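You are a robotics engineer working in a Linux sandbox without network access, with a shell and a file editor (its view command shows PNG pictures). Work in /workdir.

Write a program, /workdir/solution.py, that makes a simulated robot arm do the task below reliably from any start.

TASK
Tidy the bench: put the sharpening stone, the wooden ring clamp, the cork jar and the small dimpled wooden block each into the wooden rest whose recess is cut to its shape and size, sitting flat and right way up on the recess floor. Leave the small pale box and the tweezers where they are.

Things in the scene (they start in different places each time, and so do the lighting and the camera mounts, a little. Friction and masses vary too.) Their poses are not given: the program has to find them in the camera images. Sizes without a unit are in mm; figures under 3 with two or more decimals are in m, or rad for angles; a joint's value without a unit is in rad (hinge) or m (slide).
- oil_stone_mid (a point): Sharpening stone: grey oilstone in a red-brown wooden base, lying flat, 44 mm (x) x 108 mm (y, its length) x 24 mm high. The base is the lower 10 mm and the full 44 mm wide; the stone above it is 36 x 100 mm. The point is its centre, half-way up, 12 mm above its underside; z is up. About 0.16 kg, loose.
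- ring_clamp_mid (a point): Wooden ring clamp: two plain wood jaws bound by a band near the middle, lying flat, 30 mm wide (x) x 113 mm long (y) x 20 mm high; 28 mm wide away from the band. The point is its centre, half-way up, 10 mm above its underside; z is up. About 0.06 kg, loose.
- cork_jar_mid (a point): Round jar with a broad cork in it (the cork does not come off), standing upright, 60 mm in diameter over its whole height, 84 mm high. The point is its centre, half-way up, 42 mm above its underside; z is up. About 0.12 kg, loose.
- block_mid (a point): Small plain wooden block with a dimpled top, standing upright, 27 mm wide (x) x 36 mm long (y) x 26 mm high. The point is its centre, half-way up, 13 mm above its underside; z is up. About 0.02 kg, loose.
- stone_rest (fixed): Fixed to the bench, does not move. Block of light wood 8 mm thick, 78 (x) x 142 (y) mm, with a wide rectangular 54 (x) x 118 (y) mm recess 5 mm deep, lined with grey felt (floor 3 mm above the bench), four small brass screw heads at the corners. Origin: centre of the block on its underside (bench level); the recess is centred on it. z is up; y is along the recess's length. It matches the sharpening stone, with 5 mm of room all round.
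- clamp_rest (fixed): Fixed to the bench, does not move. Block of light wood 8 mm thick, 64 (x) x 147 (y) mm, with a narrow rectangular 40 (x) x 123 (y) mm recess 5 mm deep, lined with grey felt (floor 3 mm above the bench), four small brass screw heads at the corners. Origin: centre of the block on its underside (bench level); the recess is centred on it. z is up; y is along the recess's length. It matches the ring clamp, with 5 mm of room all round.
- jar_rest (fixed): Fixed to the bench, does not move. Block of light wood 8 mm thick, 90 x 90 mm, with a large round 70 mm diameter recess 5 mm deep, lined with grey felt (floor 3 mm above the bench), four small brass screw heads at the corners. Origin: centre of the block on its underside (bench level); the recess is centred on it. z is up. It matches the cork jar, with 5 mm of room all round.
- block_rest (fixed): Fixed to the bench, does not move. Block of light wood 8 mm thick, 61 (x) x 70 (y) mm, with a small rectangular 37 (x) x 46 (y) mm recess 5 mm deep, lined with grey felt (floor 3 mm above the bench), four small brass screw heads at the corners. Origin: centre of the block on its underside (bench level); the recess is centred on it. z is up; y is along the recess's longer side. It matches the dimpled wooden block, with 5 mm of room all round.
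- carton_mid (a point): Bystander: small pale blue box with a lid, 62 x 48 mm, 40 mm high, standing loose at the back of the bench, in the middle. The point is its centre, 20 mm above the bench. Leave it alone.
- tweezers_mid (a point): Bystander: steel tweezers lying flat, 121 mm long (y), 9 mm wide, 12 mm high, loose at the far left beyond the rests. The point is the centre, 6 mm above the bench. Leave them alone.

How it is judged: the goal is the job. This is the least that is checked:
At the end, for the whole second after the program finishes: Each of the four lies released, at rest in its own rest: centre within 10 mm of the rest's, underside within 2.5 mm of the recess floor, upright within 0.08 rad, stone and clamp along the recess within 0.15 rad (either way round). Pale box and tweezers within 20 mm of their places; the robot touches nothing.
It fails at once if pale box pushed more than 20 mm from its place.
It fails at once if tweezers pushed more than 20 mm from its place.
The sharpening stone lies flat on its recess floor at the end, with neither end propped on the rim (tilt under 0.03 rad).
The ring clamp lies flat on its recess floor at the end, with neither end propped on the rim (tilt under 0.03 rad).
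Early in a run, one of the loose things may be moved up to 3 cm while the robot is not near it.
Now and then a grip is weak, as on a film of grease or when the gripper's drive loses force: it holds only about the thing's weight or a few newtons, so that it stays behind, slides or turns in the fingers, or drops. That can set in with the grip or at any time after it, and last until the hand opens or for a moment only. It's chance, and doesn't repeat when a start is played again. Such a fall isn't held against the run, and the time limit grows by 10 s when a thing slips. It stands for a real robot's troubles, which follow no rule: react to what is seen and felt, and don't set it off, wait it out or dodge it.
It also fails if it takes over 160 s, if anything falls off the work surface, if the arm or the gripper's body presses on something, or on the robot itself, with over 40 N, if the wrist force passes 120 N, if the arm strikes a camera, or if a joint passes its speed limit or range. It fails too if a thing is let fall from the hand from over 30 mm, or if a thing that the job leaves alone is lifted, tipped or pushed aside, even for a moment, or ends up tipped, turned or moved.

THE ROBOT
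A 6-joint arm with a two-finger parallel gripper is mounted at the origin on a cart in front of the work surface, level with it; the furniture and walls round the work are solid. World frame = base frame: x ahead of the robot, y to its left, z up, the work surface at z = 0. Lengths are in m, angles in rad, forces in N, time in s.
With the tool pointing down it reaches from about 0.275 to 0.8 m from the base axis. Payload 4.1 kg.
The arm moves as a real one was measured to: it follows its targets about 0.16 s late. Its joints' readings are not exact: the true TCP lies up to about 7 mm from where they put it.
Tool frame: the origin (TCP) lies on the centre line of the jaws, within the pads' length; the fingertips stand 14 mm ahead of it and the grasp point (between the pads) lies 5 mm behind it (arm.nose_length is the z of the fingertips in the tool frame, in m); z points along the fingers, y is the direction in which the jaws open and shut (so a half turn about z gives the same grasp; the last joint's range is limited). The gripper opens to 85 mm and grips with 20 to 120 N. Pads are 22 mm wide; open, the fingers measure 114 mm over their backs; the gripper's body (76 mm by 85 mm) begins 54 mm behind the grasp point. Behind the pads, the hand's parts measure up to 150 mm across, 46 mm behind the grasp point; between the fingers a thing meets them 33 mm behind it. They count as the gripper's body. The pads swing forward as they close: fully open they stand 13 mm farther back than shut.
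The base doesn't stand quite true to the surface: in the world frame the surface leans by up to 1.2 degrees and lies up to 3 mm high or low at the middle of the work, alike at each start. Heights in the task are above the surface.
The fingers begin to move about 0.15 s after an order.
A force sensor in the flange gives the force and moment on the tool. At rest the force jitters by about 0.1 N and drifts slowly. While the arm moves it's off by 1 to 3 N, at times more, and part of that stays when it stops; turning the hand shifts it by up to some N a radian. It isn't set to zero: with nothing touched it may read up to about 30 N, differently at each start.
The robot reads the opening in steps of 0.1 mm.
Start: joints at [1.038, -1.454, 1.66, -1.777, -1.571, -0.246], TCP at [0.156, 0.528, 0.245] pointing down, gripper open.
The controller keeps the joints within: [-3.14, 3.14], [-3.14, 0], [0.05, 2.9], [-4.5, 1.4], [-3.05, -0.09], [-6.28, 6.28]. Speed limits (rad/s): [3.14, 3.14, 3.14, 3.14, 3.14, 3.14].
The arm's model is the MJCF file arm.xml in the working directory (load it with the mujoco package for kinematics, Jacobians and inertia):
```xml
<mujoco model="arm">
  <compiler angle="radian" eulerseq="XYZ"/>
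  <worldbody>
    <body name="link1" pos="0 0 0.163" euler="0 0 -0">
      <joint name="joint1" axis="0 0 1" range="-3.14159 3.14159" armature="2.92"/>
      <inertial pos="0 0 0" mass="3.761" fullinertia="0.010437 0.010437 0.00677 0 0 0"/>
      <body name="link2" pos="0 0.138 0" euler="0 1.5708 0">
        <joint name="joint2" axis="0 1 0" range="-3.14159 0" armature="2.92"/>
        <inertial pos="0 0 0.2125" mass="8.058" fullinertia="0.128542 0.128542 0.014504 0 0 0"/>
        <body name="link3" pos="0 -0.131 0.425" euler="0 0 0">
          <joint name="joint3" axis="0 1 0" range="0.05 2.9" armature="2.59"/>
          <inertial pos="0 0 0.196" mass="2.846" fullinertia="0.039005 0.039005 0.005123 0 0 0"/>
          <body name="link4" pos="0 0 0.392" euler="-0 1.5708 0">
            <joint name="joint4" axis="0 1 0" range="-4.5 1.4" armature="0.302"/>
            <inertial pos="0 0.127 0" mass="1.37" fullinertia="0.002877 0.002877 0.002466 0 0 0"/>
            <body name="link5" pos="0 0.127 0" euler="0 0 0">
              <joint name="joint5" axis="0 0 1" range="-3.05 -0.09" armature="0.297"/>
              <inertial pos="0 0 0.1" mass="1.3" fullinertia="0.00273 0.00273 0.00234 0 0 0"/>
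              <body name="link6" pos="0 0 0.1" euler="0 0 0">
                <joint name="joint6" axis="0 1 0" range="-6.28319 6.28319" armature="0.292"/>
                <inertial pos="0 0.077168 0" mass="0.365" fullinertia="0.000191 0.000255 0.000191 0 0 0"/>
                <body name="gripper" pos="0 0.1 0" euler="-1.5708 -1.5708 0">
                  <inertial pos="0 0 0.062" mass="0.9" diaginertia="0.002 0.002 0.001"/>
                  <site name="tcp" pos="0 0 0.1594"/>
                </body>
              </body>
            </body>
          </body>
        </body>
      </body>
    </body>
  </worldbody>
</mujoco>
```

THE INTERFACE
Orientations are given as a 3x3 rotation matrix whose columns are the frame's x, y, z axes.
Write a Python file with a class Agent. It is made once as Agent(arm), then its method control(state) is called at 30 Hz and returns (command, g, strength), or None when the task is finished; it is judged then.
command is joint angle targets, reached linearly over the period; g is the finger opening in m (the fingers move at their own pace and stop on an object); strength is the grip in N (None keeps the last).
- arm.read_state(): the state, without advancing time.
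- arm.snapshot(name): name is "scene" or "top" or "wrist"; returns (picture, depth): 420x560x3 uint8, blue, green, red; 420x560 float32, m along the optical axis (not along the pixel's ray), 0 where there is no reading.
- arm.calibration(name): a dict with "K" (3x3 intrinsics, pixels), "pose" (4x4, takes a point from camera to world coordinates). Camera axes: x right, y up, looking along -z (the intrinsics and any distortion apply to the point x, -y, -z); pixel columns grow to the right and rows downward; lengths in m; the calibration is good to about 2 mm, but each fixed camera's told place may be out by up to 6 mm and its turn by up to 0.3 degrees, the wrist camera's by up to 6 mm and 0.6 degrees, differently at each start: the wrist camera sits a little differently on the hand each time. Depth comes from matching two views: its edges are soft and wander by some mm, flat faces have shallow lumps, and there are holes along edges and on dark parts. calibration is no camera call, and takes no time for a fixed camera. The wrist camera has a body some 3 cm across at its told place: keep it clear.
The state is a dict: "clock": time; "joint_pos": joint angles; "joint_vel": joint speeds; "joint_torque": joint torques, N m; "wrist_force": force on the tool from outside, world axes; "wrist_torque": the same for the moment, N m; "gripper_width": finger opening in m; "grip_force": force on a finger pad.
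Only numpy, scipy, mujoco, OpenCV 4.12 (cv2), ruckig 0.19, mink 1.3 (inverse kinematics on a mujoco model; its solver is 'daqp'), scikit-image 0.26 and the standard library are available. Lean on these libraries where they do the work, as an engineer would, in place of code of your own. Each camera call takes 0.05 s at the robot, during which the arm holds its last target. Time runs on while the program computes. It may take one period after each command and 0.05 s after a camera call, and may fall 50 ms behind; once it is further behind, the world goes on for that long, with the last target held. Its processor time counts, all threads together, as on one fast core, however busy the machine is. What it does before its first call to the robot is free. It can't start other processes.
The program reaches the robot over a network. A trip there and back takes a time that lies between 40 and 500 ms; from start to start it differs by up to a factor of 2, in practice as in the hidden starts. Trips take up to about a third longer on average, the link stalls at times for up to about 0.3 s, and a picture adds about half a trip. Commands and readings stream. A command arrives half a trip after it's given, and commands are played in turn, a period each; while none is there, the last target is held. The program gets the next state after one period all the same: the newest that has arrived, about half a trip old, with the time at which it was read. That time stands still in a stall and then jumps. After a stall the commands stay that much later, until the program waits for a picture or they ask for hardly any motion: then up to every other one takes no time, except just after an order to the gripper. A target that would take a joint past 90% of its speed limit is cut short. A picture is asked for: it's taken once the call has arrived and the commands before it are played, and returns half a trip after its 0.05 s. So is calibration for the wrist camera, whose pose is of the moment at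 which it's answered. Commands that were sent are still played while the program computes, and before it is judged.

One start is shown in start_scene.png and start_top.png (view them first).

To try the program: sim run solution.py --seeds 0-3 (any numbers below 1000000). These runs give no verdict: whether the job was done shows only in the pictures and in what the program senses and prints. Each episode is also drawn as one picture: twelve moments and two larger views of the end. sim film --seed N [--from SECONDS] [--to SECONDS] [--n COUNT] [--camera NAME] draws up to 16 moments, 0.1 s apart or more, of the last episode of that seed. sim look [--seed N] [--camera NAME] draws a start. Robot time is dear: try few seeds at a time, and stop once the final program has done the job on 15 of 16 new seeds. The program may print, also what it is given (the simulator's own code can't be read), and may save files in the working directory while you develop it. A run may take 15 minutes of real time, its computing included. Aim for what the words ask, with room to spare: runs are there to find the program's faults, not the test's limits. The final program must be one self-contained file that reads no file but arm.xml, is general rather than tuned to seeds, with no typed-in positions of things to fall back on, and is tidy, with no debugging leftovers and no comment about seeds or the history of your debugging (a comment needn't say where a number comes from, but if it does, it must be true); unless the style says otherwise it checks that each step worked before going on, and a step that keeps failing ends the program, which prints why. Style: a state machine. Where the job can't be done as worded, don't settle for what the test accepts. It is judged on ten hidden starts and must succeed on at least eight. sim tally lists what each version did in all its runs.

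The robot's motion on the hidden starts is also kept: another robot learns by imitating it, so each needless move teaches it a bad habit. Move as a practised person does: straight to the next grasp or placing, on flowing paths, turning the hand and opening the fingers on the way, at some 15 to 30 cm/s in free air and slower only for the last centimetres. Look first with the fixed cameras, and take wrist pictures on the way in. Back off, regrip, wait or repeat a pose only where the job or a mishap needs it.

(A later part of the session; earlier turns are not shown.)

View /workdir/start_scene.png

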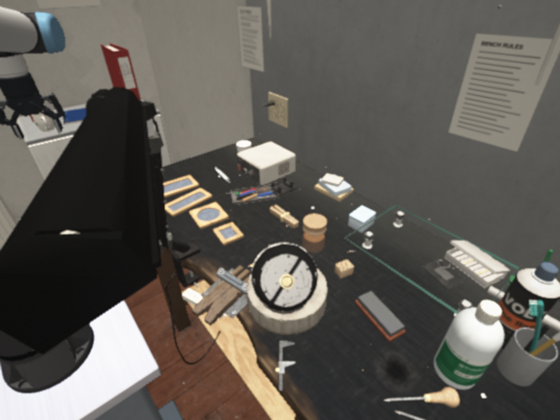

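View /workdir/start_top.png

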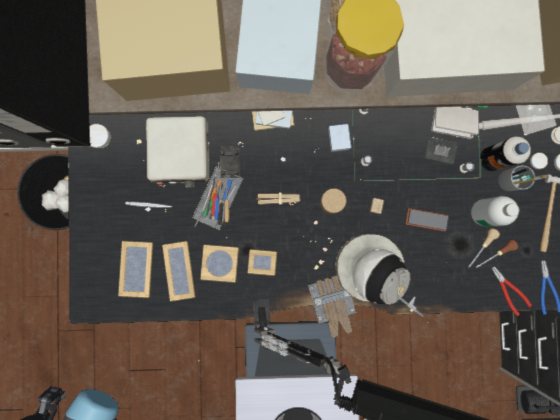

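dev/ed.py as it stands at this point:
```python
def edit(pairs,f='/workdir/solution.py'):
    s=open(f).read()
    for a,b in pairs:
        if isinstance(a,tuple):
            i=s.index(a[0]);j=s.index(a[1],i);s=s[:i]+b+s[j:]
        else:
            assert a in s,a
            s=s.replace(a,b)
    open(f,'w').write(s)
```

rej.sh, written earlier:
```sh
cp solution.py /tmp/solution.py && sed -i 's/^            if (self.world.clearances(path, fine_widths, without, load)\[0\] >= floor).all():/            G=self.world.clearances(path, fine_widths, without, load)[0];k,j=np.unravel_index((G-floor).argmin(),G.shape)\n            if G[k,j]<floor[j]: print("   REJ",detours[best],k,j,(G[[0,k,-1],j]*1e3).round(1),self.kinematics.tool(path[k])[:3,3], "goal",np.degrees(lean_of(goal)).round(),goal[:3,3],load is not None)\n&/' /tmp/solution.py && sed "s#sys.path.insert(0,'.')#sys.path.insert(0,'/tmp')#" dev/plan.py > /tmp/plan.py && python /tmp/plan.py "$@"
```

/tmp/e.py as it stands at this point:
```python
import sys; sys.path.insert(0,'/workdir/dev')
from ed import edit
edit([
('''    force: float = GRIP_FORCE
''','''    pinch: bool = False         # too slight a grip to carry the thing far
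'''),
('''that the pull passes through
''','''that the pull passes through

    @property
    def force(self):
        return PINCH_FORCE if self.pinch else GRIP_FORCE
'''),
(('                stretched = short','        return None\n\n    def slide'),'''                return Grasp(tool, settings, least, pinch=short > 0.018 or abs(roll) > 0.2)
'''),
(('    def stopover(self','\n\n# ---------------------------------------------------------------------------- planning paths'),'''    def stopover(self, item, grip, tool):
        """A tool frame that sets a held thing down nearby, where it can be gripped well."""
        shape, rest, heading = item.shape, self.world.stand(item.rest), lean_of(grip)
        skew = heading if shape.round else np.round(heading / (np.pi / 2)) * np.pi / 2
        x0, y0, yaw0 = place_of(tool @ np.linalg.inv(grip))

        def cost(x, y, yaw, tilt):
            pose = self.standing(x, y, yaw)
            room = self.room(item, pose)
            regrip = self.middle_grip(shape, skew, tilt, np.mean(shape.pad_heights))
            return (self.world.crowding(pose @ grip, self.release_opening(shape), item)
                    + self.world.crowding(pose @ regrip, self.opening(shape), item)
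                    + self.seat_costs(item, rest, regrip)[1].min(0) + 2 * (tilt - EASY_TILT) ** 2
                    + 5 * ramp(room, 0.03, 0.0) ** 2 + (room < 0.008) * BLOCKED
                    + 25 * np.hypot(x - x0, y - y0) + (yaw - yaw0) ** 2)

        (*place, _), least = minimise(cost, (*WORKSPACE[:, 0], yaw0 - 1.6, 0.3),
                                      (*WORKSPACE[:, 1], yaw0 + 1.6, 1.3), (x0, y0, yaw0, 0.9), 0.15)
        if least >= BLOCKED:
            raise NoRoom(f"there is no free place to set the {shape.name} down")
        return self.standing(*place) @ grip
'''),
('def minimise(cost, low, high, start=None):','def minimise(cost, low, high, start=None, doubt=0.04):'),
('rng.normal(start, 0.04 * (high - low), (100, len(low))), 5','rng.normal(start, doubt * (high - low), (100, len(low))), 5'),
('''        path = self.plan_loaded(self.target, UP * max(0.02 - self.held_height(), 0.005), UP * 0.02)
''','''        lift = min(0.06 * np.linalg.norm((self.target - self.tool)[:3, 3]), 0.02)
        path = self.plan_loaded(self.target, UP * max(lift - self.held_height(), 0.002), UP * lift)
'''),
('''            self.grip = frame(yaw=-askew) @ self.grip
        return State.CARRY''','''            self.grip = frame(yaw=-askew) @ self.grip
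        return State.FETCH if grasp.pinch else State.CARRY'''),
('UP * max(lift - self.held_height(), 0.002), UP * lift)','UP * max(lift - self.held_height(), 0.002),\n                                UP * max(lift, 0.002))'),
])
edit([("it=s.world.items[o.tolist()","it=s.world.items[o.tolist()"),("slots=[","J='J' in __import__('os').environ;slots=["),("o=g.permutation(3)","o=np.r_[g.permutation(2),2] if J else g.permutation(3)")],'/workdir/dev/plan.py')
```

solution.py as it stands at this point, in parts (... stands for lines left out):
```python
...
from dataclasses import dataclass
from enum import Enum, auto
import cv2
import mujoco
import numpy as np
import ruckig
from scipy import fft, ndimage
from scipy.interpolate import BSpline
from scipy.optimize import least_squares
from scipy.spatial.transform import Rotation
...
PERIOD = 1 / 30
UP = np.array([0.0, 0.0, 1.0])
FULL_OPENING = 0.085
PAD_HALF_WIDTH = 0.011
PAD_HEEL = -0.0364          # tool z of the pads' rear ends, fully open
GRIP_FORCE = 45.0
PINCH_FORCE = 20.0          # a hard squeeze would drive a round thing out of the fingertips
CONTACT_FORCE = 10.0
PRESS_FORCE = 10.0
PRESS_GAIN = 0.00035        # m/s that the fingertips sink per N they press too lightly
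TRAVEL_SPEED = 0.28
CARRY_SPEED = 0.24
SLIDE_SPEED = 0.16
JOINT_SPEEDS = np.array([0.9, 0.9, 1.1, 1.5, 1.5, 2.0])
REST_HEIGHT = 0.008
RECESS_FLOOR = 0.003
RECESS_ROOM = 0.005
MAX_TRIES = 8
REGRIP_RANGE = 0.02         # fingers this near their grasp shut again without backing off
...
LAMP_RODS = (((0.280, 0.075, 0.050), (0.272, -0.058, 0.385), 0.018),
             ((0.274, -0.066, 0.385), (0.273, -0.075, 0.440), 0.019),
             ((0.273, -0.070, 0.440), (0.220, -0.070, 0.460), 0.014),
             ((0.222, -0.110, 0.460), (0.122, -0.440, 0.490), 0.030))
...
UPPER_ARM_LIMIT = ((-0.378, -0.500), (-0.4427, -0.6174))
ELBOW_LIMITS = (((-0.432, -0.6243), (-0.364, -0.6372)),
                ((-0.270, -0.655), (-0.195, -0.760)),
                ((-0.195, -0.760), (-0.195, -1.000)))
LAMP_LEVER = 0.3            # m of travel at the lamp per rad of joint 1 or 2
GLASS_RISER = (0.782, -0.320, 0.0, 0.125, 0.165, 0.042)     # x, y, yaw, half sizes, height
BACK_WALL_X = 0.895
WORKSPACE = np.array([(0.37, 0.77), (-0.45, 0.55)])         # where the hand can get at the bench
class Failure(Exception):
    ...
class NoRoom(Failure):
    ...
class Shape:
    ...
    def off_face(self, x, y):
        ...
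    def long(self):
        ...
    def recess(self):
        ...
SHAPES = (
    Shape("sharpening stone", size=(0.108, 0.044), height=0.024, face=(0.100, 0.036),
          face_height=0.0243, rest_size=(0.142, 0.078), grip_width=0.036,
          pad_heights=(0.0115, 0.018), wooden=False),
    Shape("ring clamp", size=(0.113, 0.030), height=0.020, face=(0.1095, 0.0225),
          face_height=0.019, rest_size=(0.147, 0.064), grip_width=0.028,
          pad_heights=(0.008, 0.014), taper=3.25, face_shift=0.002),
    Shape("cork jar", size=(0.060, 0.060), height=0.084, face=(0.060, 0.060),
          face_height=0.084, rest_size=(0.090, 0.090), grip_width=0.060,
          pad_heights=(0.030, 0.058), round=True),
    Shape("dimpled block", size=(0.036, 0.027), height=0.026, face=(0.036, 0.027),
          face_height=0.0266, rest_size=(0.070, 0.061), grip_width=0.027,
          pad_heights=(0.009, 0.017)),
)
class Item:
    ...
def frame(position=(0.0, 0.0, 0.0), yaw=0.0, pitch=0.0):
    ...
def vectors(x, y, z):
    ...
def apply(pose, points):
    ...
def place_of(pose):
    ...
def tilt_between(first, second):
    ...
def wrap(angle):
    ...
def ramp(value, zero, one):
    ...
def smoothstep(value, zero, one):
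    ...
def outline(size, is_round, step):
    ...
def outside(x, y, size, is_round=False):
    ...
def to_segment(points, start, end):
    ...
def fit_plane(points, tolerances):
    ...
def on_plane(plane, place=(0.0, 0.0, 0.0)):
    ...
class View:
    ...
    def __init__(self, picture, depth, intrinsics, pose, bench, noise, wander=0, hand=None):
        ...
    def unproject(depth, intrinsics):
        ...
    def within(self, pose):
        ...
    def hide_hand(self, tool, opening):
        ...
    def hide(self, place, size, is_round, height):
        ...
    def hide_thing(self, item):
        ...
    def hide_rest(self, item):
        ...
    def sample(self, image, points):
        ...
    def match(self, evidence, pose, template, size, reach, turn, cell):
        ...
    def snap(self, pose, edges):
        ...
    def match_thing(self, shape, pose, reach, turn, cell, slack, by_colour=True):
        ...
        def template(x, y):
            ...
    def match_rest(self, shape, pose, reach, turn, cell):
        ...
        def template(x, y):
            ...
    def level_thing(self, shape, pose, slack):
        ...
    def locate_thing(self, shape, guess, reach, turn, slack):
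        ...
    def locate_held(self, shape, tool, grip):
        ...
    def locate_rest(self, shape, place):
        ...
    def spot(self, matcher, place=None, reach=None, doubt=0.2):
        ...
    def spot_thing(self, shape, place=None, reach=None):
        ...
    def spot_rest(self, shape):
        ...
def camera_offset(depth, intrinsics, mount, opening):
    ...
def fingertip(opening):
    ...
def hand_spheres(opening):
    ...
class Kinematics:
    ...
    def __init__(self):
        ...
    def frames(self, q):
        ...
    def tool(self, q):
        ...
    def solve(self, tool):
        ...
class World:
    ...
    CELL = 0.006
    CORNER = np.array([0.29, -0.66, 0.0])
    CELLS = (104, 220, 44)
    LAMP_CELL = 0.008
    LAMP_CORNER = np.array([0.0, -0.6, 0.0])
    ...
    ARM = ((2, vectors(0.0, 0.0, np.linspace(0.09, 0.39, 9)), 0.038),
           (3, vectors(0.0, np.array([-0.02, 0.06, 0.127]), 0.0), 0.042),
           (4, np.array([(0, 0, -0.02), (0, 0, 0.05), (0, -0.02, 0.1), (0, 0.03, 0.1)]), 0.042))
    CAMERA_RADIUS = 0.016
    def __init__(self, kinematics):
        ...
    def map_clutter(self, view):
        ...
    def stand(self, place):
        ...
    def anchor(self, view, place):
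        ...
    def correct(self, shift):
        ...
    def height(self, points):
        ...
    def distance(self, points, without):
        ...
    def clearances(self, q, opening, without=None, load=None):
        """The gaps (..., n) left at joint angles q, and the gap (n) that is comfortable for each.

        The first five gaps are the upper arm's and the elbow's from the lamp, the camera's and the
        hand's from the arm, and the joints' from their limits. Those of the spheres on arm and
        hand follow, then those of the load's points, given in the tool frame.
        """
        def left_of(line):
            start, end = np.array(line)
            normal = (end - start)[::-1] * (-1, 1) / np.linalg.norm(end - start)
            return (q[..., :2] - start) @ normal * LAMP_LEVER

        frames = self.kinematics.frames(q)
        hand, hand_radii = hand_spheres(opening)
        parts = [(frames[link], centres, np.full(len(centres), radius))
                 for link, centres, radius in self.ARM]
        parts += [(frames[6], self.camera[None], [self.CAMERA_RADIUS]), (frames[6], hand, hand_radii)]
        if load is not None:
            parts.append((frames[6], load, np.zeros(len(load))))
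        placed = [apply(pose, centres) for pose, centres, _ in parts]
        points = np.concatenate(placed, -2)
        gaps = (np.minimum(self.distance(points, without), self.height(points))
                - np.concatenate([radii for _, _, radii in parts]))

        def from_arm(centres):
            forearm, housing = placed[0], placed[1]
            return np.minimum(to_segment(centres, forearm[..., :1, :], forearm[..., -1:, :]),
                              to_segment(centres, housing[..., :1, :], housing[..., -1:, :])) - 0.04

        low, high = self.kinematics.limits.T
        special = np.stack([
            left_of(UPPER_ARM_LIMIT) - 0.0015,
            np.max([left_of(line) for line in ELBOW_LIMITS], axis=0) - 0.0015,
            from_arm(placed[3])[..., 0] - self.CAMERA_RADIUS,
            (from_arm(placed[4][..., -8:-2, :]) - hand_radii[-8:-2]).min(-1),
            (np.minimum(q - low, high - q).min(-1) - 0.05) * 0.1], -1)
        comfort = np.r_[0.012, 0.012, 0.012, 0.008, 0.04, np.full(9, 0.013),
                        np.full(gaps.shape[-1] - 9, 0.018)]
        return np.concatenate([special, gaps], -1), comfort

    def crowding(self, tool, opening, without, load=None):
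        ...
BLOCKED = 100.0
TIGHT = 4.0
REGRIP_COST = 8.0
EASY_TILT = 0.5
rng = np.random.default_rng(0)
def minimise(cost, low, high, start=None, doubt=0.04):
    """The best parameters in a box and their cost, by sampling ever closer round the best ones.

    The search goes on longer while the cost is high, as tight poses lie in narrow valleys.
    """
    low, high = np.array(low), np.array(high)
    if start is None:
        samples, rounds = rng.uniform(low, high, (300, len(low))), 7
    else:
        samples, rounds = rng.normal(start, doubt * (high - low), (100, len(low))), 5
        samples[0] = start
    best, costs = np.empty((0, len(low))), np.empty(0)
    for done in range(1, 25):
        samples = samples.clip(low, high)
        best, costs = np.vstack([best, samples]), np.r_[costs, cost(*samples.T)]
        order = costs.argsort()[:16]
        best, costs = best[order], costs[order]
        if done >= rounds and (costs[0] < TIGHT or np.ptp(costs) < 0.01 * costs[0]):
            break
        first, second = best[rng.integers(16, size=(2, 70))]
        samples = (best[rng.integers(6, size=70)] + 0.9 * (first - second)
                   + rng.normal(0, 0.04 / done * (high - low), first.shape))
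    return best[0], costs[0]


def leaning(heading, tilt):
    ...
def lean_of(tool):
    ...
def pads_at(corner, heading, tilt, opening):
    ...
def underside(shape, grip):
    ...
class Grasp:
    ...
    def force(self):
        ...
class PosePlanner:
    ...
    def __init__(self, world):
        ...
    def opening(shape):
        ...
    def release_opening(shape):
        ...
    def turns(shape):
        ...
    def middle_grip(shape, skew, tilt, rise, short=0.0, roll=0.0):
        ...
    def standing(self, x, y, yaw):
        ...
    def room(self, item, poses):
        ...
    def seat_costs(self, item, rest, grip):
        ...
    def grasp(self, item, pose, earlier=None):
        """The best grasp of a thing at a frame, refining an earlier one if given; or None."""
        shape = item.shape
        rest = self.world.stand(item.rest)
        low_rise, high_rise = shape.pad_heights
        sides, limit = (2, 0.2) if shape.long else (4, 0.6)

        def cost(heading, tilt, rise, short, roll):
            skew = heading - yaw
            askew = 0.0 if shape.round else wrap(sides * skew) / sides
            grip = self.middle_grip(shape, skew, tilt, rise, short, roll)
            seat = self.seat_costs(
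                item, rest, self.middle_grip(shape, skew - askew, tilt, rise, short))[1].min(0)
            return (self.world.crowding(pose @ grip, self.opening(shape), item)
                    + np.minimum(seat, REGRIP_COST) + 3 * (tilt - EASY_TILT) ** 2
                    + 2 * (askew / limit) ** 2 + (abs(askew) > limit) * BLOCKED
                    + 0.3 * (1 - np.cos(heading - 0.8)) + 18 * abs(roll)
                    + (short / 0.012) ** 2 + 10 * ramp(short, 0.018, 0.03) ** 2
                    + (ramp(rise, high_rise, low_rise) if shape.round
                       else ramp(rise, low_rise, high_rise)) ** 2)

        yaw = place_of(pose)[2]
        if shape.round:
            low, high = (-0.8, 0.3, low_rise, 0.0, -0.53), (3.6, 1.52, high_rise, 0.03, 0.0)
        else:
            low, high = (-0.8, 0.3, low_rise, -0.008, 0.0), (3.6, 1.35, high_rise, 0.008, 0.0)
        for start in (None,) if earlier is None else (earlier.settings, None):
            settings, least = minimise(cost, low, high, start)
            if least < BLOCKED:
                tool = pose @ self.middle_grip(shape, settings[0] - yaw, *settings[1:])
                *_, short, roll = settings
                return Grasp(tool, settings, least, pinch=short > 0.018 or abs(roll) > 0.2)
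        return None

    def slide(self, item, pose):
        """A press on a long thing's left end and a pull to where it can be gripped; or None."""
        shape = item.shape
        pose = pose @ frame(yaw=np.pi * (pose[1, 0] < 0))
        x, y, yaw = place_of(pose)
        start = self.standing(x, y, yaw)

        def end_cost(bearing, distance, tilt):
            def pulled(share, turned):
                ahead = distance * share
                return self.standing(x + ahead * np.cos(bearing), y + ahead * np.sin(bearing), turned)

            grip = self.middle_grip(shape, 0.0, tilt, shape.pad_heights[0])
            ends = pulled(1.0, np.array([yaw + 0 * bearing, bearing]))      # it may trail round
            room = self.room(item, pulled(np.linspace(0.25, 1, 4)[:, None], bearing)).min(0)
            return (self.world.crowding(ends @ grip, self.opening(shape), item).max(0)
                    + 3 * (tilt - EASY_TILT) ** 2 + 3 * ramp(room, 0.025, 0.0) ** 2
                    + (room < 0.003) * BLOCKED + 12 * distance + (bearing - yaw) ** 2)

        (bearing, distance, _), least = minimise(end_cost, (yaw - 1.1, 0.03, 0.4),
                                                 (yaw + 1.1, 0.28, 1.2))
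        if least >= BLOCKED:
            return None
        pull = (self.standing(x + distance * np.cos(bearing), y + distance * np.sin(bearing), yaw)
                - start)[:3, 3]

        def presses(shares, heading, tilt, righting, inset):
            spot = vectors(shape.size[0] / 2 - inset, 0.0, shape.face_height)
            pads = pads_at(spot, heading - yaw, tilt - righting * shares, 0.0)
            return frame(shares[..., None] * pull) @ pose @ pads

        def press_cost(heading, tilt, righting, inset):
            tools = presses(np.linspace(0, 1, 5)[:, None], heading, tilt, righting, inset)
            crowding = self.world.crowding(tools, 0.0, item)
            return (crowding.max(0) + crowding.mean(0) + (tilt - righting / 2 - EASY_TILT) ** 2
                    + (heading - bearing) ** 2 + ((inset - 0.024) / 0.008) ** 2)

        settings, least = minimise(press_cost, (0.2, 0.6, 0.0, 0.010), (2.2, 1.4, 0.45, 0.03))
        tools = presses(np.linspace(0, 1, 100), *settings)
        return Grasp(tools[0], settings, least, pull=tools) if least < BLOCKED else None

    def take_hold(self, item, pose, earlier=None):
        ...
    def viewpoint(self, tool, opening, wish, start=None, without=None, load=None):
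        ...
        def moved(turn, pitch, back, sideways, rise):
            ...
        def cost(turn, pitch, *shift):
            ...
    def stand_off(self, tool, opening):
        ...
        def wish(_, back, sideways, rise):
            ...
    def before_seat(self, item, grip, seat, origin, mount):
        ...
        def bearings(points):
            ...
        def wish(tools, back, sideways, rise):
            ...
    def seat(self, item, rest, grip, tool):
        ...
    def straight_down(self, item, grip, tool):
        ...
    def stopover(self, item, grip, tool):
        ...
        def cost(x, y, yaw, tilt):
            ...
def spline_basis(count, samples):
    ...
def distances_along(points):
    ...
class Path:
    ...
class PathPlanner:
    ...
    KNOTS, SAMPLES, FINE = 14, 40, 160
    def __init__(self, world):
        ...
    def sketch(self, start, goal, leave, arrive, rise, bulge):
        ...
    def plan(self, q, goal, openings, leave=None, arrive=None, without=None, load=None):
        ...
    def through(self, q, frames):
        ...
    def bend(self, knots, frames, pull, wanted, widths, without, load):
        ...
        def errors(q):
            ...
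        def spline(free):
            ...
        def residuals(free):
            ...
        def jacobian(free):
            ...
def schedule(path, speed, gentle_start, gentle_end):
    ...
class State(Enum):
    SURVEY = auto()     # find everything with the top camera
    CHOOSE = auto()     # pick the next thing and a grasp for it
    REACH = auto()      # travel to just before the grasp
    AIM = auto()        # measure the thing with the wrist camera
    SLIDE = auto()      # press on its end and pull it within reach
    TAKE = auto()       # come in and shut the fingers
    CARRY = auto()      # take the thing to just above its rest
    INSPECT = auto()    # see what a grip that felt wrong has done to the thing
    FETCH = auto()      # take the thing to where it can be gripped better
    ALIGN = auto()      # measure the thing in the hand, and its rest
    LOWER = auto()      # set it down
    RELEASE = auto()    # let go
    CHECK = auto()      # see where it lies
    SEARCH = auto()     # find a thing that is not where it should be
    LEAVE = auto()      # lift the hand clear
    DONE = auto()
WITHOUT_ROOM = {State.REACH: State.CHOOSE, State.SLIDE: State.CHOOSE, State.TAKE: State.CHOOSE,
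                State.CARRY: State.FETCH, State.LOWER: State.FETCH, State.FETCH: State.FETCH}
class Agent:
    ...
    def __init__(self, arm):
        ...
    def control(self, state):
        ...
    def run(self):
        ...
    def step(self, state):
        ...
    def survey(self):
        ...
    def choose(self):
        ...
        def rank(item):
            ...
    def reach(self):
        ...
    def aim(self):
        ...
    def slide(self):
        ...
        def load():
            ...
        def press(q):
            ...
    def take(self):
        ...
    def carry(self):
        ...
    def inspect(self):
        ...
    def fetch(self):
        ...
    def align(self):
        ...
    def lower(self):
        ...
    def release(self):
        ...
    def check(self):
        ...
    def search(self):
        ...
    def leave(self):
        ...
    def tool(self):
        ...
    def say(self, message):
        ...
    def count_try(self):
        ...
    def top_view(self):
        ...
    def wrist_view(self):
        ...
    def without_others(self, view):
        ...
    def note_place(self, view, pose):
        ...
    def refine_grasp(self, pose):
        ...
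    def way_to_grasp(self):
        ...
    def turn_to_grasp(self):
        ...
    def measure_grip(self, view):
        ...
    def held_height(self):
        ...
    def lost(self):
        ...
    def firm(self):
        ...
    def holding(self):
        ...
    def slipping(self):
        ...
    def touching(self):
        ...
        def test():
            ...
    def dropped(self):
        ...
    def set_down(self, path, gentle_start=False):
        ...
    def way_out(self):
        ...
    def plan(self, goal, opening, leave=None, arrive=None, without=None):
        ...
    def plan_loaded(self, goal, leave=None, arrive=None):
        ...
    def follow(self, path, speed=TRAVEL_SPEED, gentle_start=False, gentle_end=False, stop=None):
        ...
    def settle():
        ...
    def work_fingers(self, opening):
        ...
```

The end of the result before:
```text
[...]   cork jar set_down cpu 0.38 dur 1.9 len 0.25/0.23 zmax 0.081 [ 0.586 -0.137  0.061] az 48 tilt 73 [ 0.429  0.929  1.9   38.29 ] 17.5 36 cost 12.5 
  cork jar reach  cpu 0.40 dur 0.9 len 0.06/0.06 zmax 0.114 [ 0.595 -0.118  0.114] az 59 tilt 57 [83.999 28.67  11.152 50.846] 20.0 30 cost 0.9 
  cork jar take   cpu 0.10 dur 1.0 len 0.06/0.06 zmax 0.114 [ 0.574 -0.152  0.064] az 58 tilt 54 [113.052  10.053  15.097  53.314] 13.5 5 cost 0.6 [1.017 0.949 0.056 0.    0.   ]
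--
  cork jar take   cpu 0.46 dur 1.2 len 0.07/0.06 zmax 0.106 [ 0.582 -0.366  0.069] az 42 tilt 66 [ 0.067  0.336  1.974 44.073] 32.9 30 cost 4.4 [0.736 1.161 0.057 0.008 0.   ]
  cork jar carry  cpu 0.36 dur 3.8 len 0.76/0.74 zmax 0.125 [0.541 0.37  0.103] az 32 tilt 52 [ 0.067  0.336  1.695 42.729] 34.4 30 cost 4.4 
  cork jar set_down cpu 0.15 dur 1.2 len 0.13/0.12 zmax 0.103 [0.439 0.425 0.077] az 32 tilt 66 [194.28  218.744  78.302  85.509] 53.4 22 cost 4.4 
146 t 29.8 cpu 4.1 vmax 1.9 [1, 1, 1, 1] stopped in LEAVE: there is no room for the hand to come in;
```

```bash
cd /workdir && export OMP_NUM_THREADS=1 OPENBLAS_NUM_THREADS=1; cat > /tmp/e.py <<'E'
import sys; sys.path.insert(0,'/workdir/dev')
from ed import edit
edit([
('0.012, 0.012, 0.012, 0.008, 0.04,','0.012, 0.012, 0.012, 0.008, 0.06,'),
('''    return best[0], costs[0]
''','''    if start is not None and costs[0] >= BLOCKED:
        return minimise(cost, low, high)
    return best[0], costs[0]
'''),
(('        for start in (None,) if earlier','    def slide(self, item'),'''        settings, least = minimise(cost, low, high, None if earlier is None else earlier.settings)
        if least >= BLOCKED:
            return None
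        heading, tilt, rise, short, roll = settings
        tool = pose @ self.middle_grip(shape, heading - yaw, tilt, rise, short, roll)
        return Grasp(tool, settings, least, pinch=short > 0.018 or abs(roll) > 0.2)

'''),
('''        def cost(x, y, yaw, tilt):''','''        def cost(x, y, yaw, tilt, turn):'''),
('self.middle_grip(shape, skew, tilt, np.mean(shape.pad_heights))','self.middle_grip(shape, skew + turn, tilt, np.mean(shape.pad_heights))'),
('''.min(0) + 2 * (tilt - EASY_TILT) ** 2''','''.min(0) + (tilt - EASY_TILT) ** 2'''),
('+ 25 * np.hypot(x - x0, y - y0) + (yaw - yaw0) ** 2)','+ 50 * np.hypot(x - x0, y - y0) + (yaw - yaw0) ** 2 + turn ** 2)'),
(('        (*place, _), least','        if least >= BLOCKED:\n            raise NoRoom(f"there is no free'),'''        play = 0.8 * shape.round
        (*place, _, _), least = minimise(cost, (*WORKSPACE[:, 0], yaw0 - 1.6, 0.3, -play),
                                         (*WORKSPACE[:, 1], yaw0 + 1.6, 1.4, play),
                                         start=(x0, y0, yaw0, 1.0, 0.0), doubt=0.07)
'''),
])
E
python /tmp/e.py; J=1 bash dev/rej.sh 0 30 v > data/plan.txt; grep -e REJ -e ' t ' data/plan.txt | grep -v -E '\[[12, ]*\] all four'; grep -B1 -A2 set_down data/plan.txt | grep -B1 -A2 -P 'set_down.*\[ 0.5\d* +-0' | grep -v -e reach -e '--'| cut -c1-190 | head -40;  bash dev/rej.sh 146 147 v | tail -4
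```

```text
   REJ (0.0, -0.15) 75 1 [ 0.2 -2.2  1.6] [ 0.63  -0.3    0.065] goal 86.0 [ 0.582 -0.248  0.048] True
  cork jar take   cpu 0.82 dur 1.1 len 0.06/0.05 zmax 0.097 [ 0.54  -0.368  0.069] az 45 tilt 79 [ 0.091  0.244  0.075 34.463] 13.3 38 cost 15.4 [ 0.784  1.374  0.055  0.016 -0.44 ]
  cork jar set_down cpu 0.46 dur 2.1 len 0.23/0.19 zmax 0.093 [ 0.59  -0.182  0.071] az 80 tilt 79 [ 0.091  0.244  0.075 24.167] 14.8 34 cost 15.4 
  cork jar take   cpu 0.20 dur 1.0 len 0.06/0.06 zmax 0.119 [ 0.582 -0.192  0.07 ] az 8 tilt 54 [13.574 11.257 58.15  76.08 ] 16.6 19 cost 0.7 [0.137 0.943 0.058 0.001 0.   ]
  cork jar take   cpu 0.67 dur 1.2 len 0.09/0.08 zmax 0.107 [ 0.559 -0.369  0.054] az 45 tilt 73 [ 0.038  0.319  0.274 38.084] 11.5 34 cost 11.9 [ 0.777  1.267  0.043  0.018 -0.232]
  cork jar set_down cpu 0.69 dur 1.3 len 0.08/0.07 zmax 0.062 [ 0.558 -0.3    0.054] az 37 tilt 73 [ 0.038  0.319  0.274 37.803] 13.3 36 cost 11.9 
  cork jar take   cpu 0.30 dur 1.1 len 0.07/0.06 zmax 0.110 [ 0.546 -0.31   0.065] az 36 tilt 74 [ 8.149 10.98  10.259 47.133] 26.3 49 cost 2.1 [0.63  1.287 0.056 0.003 0.   ]
  cork jar take   cpu 0.82 dur 1.1 len 0.07/0.06 zmax 0.098 [ 0.534 -0.374  0.063] az 49 tilt 82 [ 0.02   0.187  0.413 30.099] 9.0 38 cost 16.1 [ 0.852  1.436  0.054  0.01  -0.491]
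  cork jar set_down cpu 1.01 dur 2.1 len 0.25/0.20 zmax 0.088 [ 0.588 -0.177  0.065] az 79 tilt 82 [ 0.02   0.187  0.413 22.378] 12.1 20 cost 16.1 
  cork jar take   cpu 0.18 dur 1.1 len 0.07/0.07 zmax 0.116 [ 0.585 -0.181  0.056] az 11 tilt 57 [15.364 11.39  58.869 76.327] 16.8 19 cost 1.2 [ 0.196  1.004  0.048  0.005 -0.002]
  cork jar take   cpu 0.72 dur 1.1 len 0.07/0.06 zmax 0.096 [ 0.549 -0.367  0.06 ] az 44 tilt 75 [ 0.007  0.207  0.064 37.056] 12.2 36 cost 13.4 [ 0.769  1.307  0.048  0.018 -0.318]
  cork jar set_down cpu 0.88 dur 1.3 len 0.07/0.07 zmax 0.068 [ 0.556 -0.3    0.06 ] az 36 tilt 75 [ 0.007  0.207  0.064 36.83 ] 12.1 36 cost 13.4 
  cork jar take   cpu 0.27 dur 1.1 len 0.07/0.06 zmax 0.109 [ 0.543 -0.309  0.064] az 35 tilt 73 [ 7.551 10.158 11.255 47.742] 26.0 23 cost 2.1 [0.618 1.282 0.055 0.003 0.   ]
   REJ (0.0, -0.15) 75 1 [ 0.2 -2.2  1.6] [ 0.63  -0.3    0.065] goal 86.0 [ 0.582 -0.248  0.048] True
  cork jar set_down cpu 1.24 dur 2.7 len 0.28/0.13 zmax 0.069 [ 0.582 -0.248  0.048] az 83 tilt 74 [ 0.393  0.237  0.096 27.577] 6.0 14 cost 11.3 
  cork jar take   cpu 0.31 dur 1.0 len 0.06/0.06 zmax 0.114 [ 0.574 -0.258  0.064] az 23 tilt 59 [10.583 10.166 37.779 64.947] 25.4 19 cost 0.9 [0.401 1.037 0.057 0.    0.   ]
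  cork jar take   cpu 0.64 dur 1.2 len 0.07/0.06 zmax 0.079 [ 0.517 -0.357  0.05 ] az 44 tilt 80 [ 0.321  0.01   0.295 34.624] 8.7 51 cost 18.4 [ 0.769  1.398  0.04   0.019 -0.516]
  cork jar set_down cpu 0.65 dur 2.0 len 0.24/0.20 zmax 0.088 [ 0.581 -0.169  0.052] az 71 tilt 80 [ 0.321  0.01   0.295 29.454] 8.7 51 cost 18.4 
  cork jar take   cpu 0.25 dur 1.1 len 0.07/0.07 zmax 0.121 [ 0.57  -0.181  0.065] az 4 tilt 55 [12.198 10.372 64.548 78.389] 26.6 19 cost 0.8 [0.067 0.966 0.058 0.001 0.   ]
  cork jar take   cpu 0.65 dur 1.2 len 0.07/0.06 zmax 0.116 [ 0.572 -0.362  0.071] az 42 tilt 69 [ 0.535  0.994  0.617 42.726] 30.8 30 cost 8.3 [ 0.726  1.207  0.058  0.018 -0.092]
  cork jar set_down cpu 0.51 dur 1.1 len 0.06/0.06 zmax 0.077 [ 0.581 -0.304  0.071] az 36 tilt 69 [ 0.535  0.994  0.617 42.452] 31.6 34 cost 8.3 
  cork jar take   cpu 0.32 dur 1.0 len 0.06/0.06 zmax 0.109 [ 0.567 -0.314  0.068] az 36 tilt 69 [ 7.409 11.06  11.169 49.285] 30.1 48 cost 1.7 [0.629 1.21  0.056 0.    0.   ]
  cork jar take   cpu 0.53 dur 1.2 len 0.09/0.07 zmax 0.095 [ 0.554 -0.363  0.047] az 43 tilt 72 [ 0.13   0.547  0.338 39.501] 10.5 36 cost 11.8 [ 0.758  1.252  0.038  0.018 -0.217]
  cork jar set_down cpu 0.63 dur 1.2 len 0.06/0.06 zmax 0.054 [ 0.55  -0.305  0.047] az 36 tilt 72 [ 0.13   0.547  0.338 39.252] 11.7 36 cost 11.8 
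  cork jar take   cpu 0.28 dur 1.1 len 0.06/0.06 zmax 0.107 [ 0.537 -0.314  0.064] az 35 tilt 74 [ 6.267  7.482 10.279 47.067] 24.6 27 cost 2.3 [0.617 1.29  0.058 0.002 0.   ]
  cork jar take   cpu 0.54 dur 1.2 len 0.08/0.07 zmax 0.108 [ 0.548 -0.346  0.061] az 39 tilt 72 [ 0.682  3.574  1.382 43.296] 29.8 49 cost 6.5 [0.679 1.26  0.056 0.019 0.   ]
  cork jar set_down cpu 0.45 dur 1.1 len 0.05/0.05 zmax 0.066 [ 0.568 -0.302  0.061] az 37 tilt 72 [ 0.682  3.249  1.382 43.28 ] 24.4 48 cost 6.5 
  cork jar take   cpu 0.36 dur 1.1 len 0.06/0.06 zmax 0.102 [ 0.557 -0.31   0.059] az 34 tilt 68 [ 6.291  8.387 14.586 50.904] 31.6 48 cost 2.0 [0.589 1.189 0.054 0.005 0.   ]
  cork jar take   cpu 0.54 dur 1.2 len 0.07/0.06 zmax 0.105 [ 0.542 -0.362  0.064] az 43 tilt 76 [ 0.103  0.033  0.396 37.705] 15.7 36 cost 14.1 [ 0.744  1.325  0.052  0.017 -0.382]
  cork jar set_down cpu 0.46 dur 1.6 len 0.19/0.17 zmax 0.086 [ 0.588 -0.197  0.066] az 42 tilt 76 [ 0.103  0.033  0.396 36.948] 7.1 34 cost 14.1 
  cork jar take   cpu 0.20 dur 1.0 len 0.06/0.06 zmax 0.122 [ 0.574 -0.205  0.069] az 10 tilt 55 [11.522  9.972 55.687 75.377] 19.6 19 cost 0.8 [0.166 0.967 0.058 0.001 0.   ]
  cork jar take   cpu 0.63 dur 1.2 len 0.07/0.07 zmax 0.096 [ 0.528 -0.37   0.061] az 48 tilt 83 [ 0.158  0.423  0.112 30.535] 8.0 51 cost 19.1 [ 0.839  1.442  0.048  0.019 -0.527]
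  cork jar set_down cpu 0.46 dur 2.1 len 0.30/0.24 zmax 0.119 [ 0.58  -0.139  0.063] az 49 tilt 83 [ 0.158  0.423  0.112 29.935] 8.0 51 cost 19.1 
  cork jar take   cpu 0.14 dur 1.0 len 0.07/0.07 zmax 0.123 [ 0.568 -0.154  0.068] az 58 tilt 57 [114.163  11.138  14.598  52.213] 13.6 5 cost 0.8 [1.017 0.99  0.057 0.002 0.   ]
  cork jar carry  cpu 0.21 dur 3.6 len 0.72/0.70 zmax 0.123 [0.521 0.331 0.101] az -20 tilt 63 [ 0.02   1.226  1.747 43.442] 33.1 30 cost 4.6 
  cork jar set_down cpu 0.06 dur 1.3 len 0.13/0.13 zmax 0.101 [0.44  0.424 0.076] az -20 tilt 67 [158.207 104.869  81.364  86.037] 47.3 50 cost 4.6 
  cork jar leave  cpu 0.19 dur 0.8 len 0.06/0.06 zmax 0.124 [0.478 0.41  0.124] az -20 tilt 67 [188.577 135.556  81.791  86.037] 50.6 20 cost 4.6 
146 t 30.6 cpu 3.5 vmax 1.9 [1, 1, 1, 1] all four things are in their rests;
```

```bash
cd /workdir && export OMP_NUM_THREADS=1 OPENBLAS_NUM_THREADS=1; cat > /tmp/e.py <<'E'
import sys; sys.path.insert(0,'/workdir/dev')
from ed import edit
edit([
('self.middle_grip(shape, skew + turn, tilt, np.mean(shape.pad_heights))','self.middle_grip(shape, skew + turn, tilt, shape.pad_heights[1], short)'),
('''        x0, y0, yaw0 = place_of(tool @ np.linalg.inv(grip))
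''','''        x0, y0, yaw0 = place_of(tool @ np.linalg.inv(grip))
        short, play = (0.012, 0.8) if shape.round else (0.0, 0.0)
'''),
('        play = 0.8 * shape.round\n',''),
('(room < 0.008) * BLOCKED\n                    + 50','(room < 0.004) * BLOCKED\n                    + 70'),
('+ 5 * ramp(room, 0.03, 0.0) ** 2 +','+ 3 * ramp(room, 0.025, 0.0) ** 2 +'),
('(yaw - yaw0) ** 2 + turn ** 2)','4 * (yaw - yaw0) ** 2 + turn ** 2)'),
('doubt=0.07','doubt=0.04'),
])
edit([('def minimise(cost, low, high, start=None, doubt=0.04):','def minimise(cost, low, high, start=None):'),('start, doubt * (high','start, 0.04 * (high'),('start=(x0, y0, yaw0, 1.0, 0.0), doubt=0.04)','start=(x0, y0, yaw0, tilt0, 0.0))'),
('''        short, play = (0.012''','''        tilt0 = np.arccos(-grip[2, 2])
        short, play = (0.012''')])
E
python /tmp/e.py; J=1 bash dev/rej.sh 0 30 v > data/plan.txt; grep -e REJ -e ' t ' data/plan.txt | grep -v -E '\[[12, ]*\] all four'; grep -B1 -A2 set_down data/plan.txt | grep -B1 -A2 -P 'set_down.*\[ 0.5\d* +-0' | grep -v -e reach -e '--'| cut -c1-190 | head -40
```

```text
13 t 42.6 cpu 7.0 vmax 1.8 [1, 1, 4, 1] all four things are in their rests; 
  cork jar take   cpu 0.89 dur 1.1 len 0.06/0.05 zmax 0.097 [ 0.54  -0.368  0.069] az 45 tilt 79 [ 0.091  0.244  0.075 34.463] 13.3 38 cost 15.4 [ 0.784  1.374  0.055  0.016 -0.44 ]
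  cork jar set_down cpu 1.10 dur 1.1 len 0.06/0.06 zmax 0.078 [ 0.534 -0.312  0.07 ] az 38 tilt 79 [ 0.091  0.244  0.075 34.268] 14.8 38 cost 15.4 
  cork jar take   cpu 0.29 dur 1.1 len 0.07/0.06 zmax 0.109 [ 0.523 -0.321  0.067] az 35 tilt 77 [ 2.566  8.374  9.511 45.199] 19.5 27 cost 3.0 [0.615 1.347 0.058 0.002 0.   ]
  cork jar take   cpu 0.41 dur 1.2 len 0.08/0.07 zmax 0.111 [ 0.557 -0.371  0.07 ] az 44 tilt 75 [ 0.002  0.697  0.774 36.727] 18.2 34 cost 12.7 [ 0.776  1.309  0.058  0.016 -0.332]
  cork jar set_down cpu 0.62 dur 1.1 len 0.05/0.05 zmax 0.078 [ 0.558 -0.321  0.07 ] az 39 tilt 75 [ 0.002  0.697  0.774 36.493] 20.7 36 cost 12.7 
  cork jar take   cpu 0.28 dur 1.1 len 0.07/0.07 zmax 0.111 [ 0.549 -0.328  0.064] az 35 tilt 71 [ 1.68   7.817  9.472 47.823] 30.0 48 cost 2.8 [0.613 1.241 0.056 0.004 0.   ]
  cork jar take   cpu 0.52 dur 1.2 len 0.07/0.06 zmax 0.089 [ 0.538 -0.37   0.055] az 47 tilt 79 [ 0.024  0.594  0.    32.658] 6.2 38 cost 16.0 [ 0.819  1.384  0.046  0.016 -0.416]
  cork jar set_down cpu 0.99 dur 1.2 len 0.07/0.06 zmax 0.067 [ 0.528 -0.312  0.056] az 38 tilt 79 [ 0.024  0.594  0.    32.412] 9.5 38 cost 16.0 
  cork jar take   cpu 0.27 dur 1.1 len 0.06/0.06 zmax 0.097 [ 0.517 -0.32   0.063] az 35 tilt 77 [ 3.514  4.356  9.066 45.147] 23.9 27 cost 3.3 [0.615 1.34  0.058 0.002 0.   ]
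  cork jar take   cpu 0.51 dur 1.1 len 0.07/0.06 zmax 0.108 [ 0.548 -0.368  0.066] az 45 tilt 77 [ 0.853  0.165  0.047 35.39 ] 13.4 36 cost 13.8 [ 0.786  1.34   0.053  0.016 -0.37 ]
  cork jar set_down cpu 0.54 dur 1.1 len 0.06/0.05 zmax 0.073 [ 0.545 -0.317  0.066] az 39 tilt 77 [ 0.853  0.165  0.047 35.154] 16.6 38 cost 13.8 
  cork jar take   cpu 0.27 dur 1.1 len 0.06/0.06 zmax 0.093 [ 0.536 -0.324  0.056] az 37 tilt 74 [ 4.29   6.561  6.342 45.111] 19.9 49 cost 3.1 [0.643 1.293 0.047 0.005 0.   ]
  cork jar take   cpu 0.62 dur 1.2 len 0.08/0.07 zmax 0.110 [ 0.563 -0.37   0.057] az 45 tilt 72 [ 0.349  0.341  0.24  38.051] 15.7 34 cost 11.3 [ 0.783  1.262  0.049  0.019 -0.218]
  cork jar set_down cpu 0.67 dur 1.1 len 0.06/0.06 zmax 0.065 [ 0.561 -0.313  0.058] az 38 tilt 72 [ 0.349  0.341  0.24  37.83 ] 18.4 34 cost 11.3 
  cork jar take   cpu 0.26 dur 1.1 len 0.06/0.06 zmax 0.108 [ 0.548 -0.323  0.064] az 35 tilt 71 [ 3.036  7.369 10.646 48.45 ] 32.8 48 cost 2.4 [0.607 1.238 0.058 0.002 0.   ]
  cork jar take   cpu 0.80 dur 1.2 len 0.07/0.06 zmax 0.090 [ 0.518 -0.356  0.052] az 44 tilt 80 [ 0.038  0.123  0.268 35.118] 11.2 51 cost 18.3 [ 0.759  1.395  0.042  0.019 -0.515]
  cork jar set_down cpu 0.72 dur 1.1 len 0.05/0.05 zmax 0.059 [ 0.518 -0.31   0.052] az 39 tilt 80 [ 0.038  0.123  0.268 34.962] 10.7 50 cost 18.3 
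  cork jar take   cpu 0.25 dur 1.1 len 0.06/0.06 zmax 0.096 [ 0.506 -0.319  0.059] az 36 tilt 79 [ 2.47   5.645  8.926 43.847] 16.9 27 cost 3.5 [0.621 1.382 0.055 0.004 0.   ]
  cork jar set_down cpu 0.33 dur 0.8 len 0.01/0.01 zmax 0.061 [ 0.513 -0.314  0.059] az 36 tilt 79 [ 2.464  5.505  8.926 43.847] 17.6 20 cost 3.5 
  cork jar take   cpu 0.23 dur 1.1 len 0.06/0.06 zmax 0.094 [ 0.514 -0.314  0.057] az 36 tilt 78 [ 4.753  7.716  9.504 44.662] 16.8 23 cost 3.1 [ 0.624  1.364  0.053  0.005 -0.001]
  cork jar take   cpu 0.81 dur 1.2 len 0.08/0.07 zmax 0.088 [ 0.56  -0.359  0.038] az 42 tilt 68 [ 0.05   0.015  0.37  42.887] 13.2 48 cost 9.0 [ 0.737  1.187  0.033  0.02  -0.015]
  cork jar set_down cpu 0.62 dur 1.1 len 0.05/0.04 zmax 0.043 [ 0.565 -0.317  0.038] az 39 tilt 68 [ 0.05   0.015  0.37  42.753] 10.2 48 cost 9.0 
  cork jar take   cpu 0.26 dur 1.1 len 0.06/0.06 zmax 0.103 [ 0.553 -0.326  0.061] az 35 tilt 70 [ 2.933  7.076  9.619 48.294] 30.6 48 cost 2.6 [0.619 1.221 0.055 0.005 0.   ]
  cork jar take   cpu 0.56 dur 1.2 len 0.08/0.06 zmax 0.094 [ 0.554 -0.363  0.053] az 43 tilt 73 [ 0.469  0.887  0.053 38.89 ] 13.3 36 cost 11.9 [ 0.759  1.27   0.044  0.018 -0.248]
  cork jar set_down cpu 0.57 dur 1.1 len 0.05/0.05 zmax 0.058 [ 0.551 -0.315  0.053] az 38 tilt 73 [ 0.469  0.887  0.053 38.705] 14.2 36 cost 11.9 
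  cork jar take   cpu 0.45 dur 1.0 len 0.07/0.06 zmax 0.091 [ 0.541 -0.323  0.049] az 35 tilt 72 [ 2.29   8.175  9.073 47.452] 18.6 49 cost 3.1 [ 0.618  1.25   0.042  0.005 -0.002]
  cork jar take   cpu 0.74 dur 1.2 len 0.09/0.07 zmax 0.094 [ 0.559 -0.362  0.041] az 43 tilt 70 [ 0.157  0.357  0.233 40.936] 11.3 34 cost 10.1 [ 0.756  1.216  0.034  0.018 -0.127]
  cork jar set_down cpu 0.63 dur 1.1 len 0.05/0.04 zmax 0.046 [ 0.557 -0.318  0.041] az 38 tilt 70 [ 0.157  0.357  0.233 40.816] 11.8 44 cost 10.1 
  cork jar take   cpu 0.26 dur 1.1 len 0.06/0.06 zmax 0.093 [ 0.546 -0.327  0.051] az 36 tilt 70 [ 2.696  5.586  8.798 47.864] 23.7 49 cost 2.9 [0.623 1.222 0.045 0.004 0.   ]
  cork jar take   cpu 0.74 dur 1.1 len 0.07/0.06 zmax 0.110 [ 0.542 -0.362  0.069] az 43 tilt 78 [ 0.391  1.981  0.224 36.466] 15.8 38 cost 14.9 [ 0.756  1.354  0.056  0.017 -0.434]
  cork jar set_down cpu 0.99 dur 1.0 len 0.05/0.05 zmax 0.076 [ 0.542 -0.315  0.069] az 39 tilt 78 [ 0.391  1.955  0.224 36.405] 16.5 38 cost 14.9 
  cork jar take   cpu 0.36 dur 1.0 len 0.06/0.06 zmax 0.089 [ 0.534 -0.321  0.051] az 35 tilt 73 [ 3.044  6.989  9.635 47.289] 18.4 49 cost 3.3 [ 0.612  1.269  0.043  0.008 -0.001]
  cork jar take   cpu 0.58 dur 1.2 len 0.07/0.07 zmax 0.092 [ 0.528 -0.369  0.063] az 47 tilt 82 [ 0.099  0.128  0.441 31.088] 9.1 38 cost 19.0 [ 0.829  1.434  0.049  0.02  -0.526]
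  cork jar set_down cpu 0.80 dur 1.1 len 0.07/0.06 zmax 0.073 [ 0.53  -0.308  0.063] az 38 tilt 82 [ 0.099  0.128  0.115 30.929] 7.4 50 cost 19.0 
  cork jar take   cpu 0.31 dur 1.0 len 0.06/0.06 zmax 0.099 [ 0.522 -0.315  0.06 ] az 37 tilt 79 [ 4.882 12.49   7.867 43.373] 13.8 50 cost 3.7 [0.649 1.383 0.052 0.009 0.   ]
```

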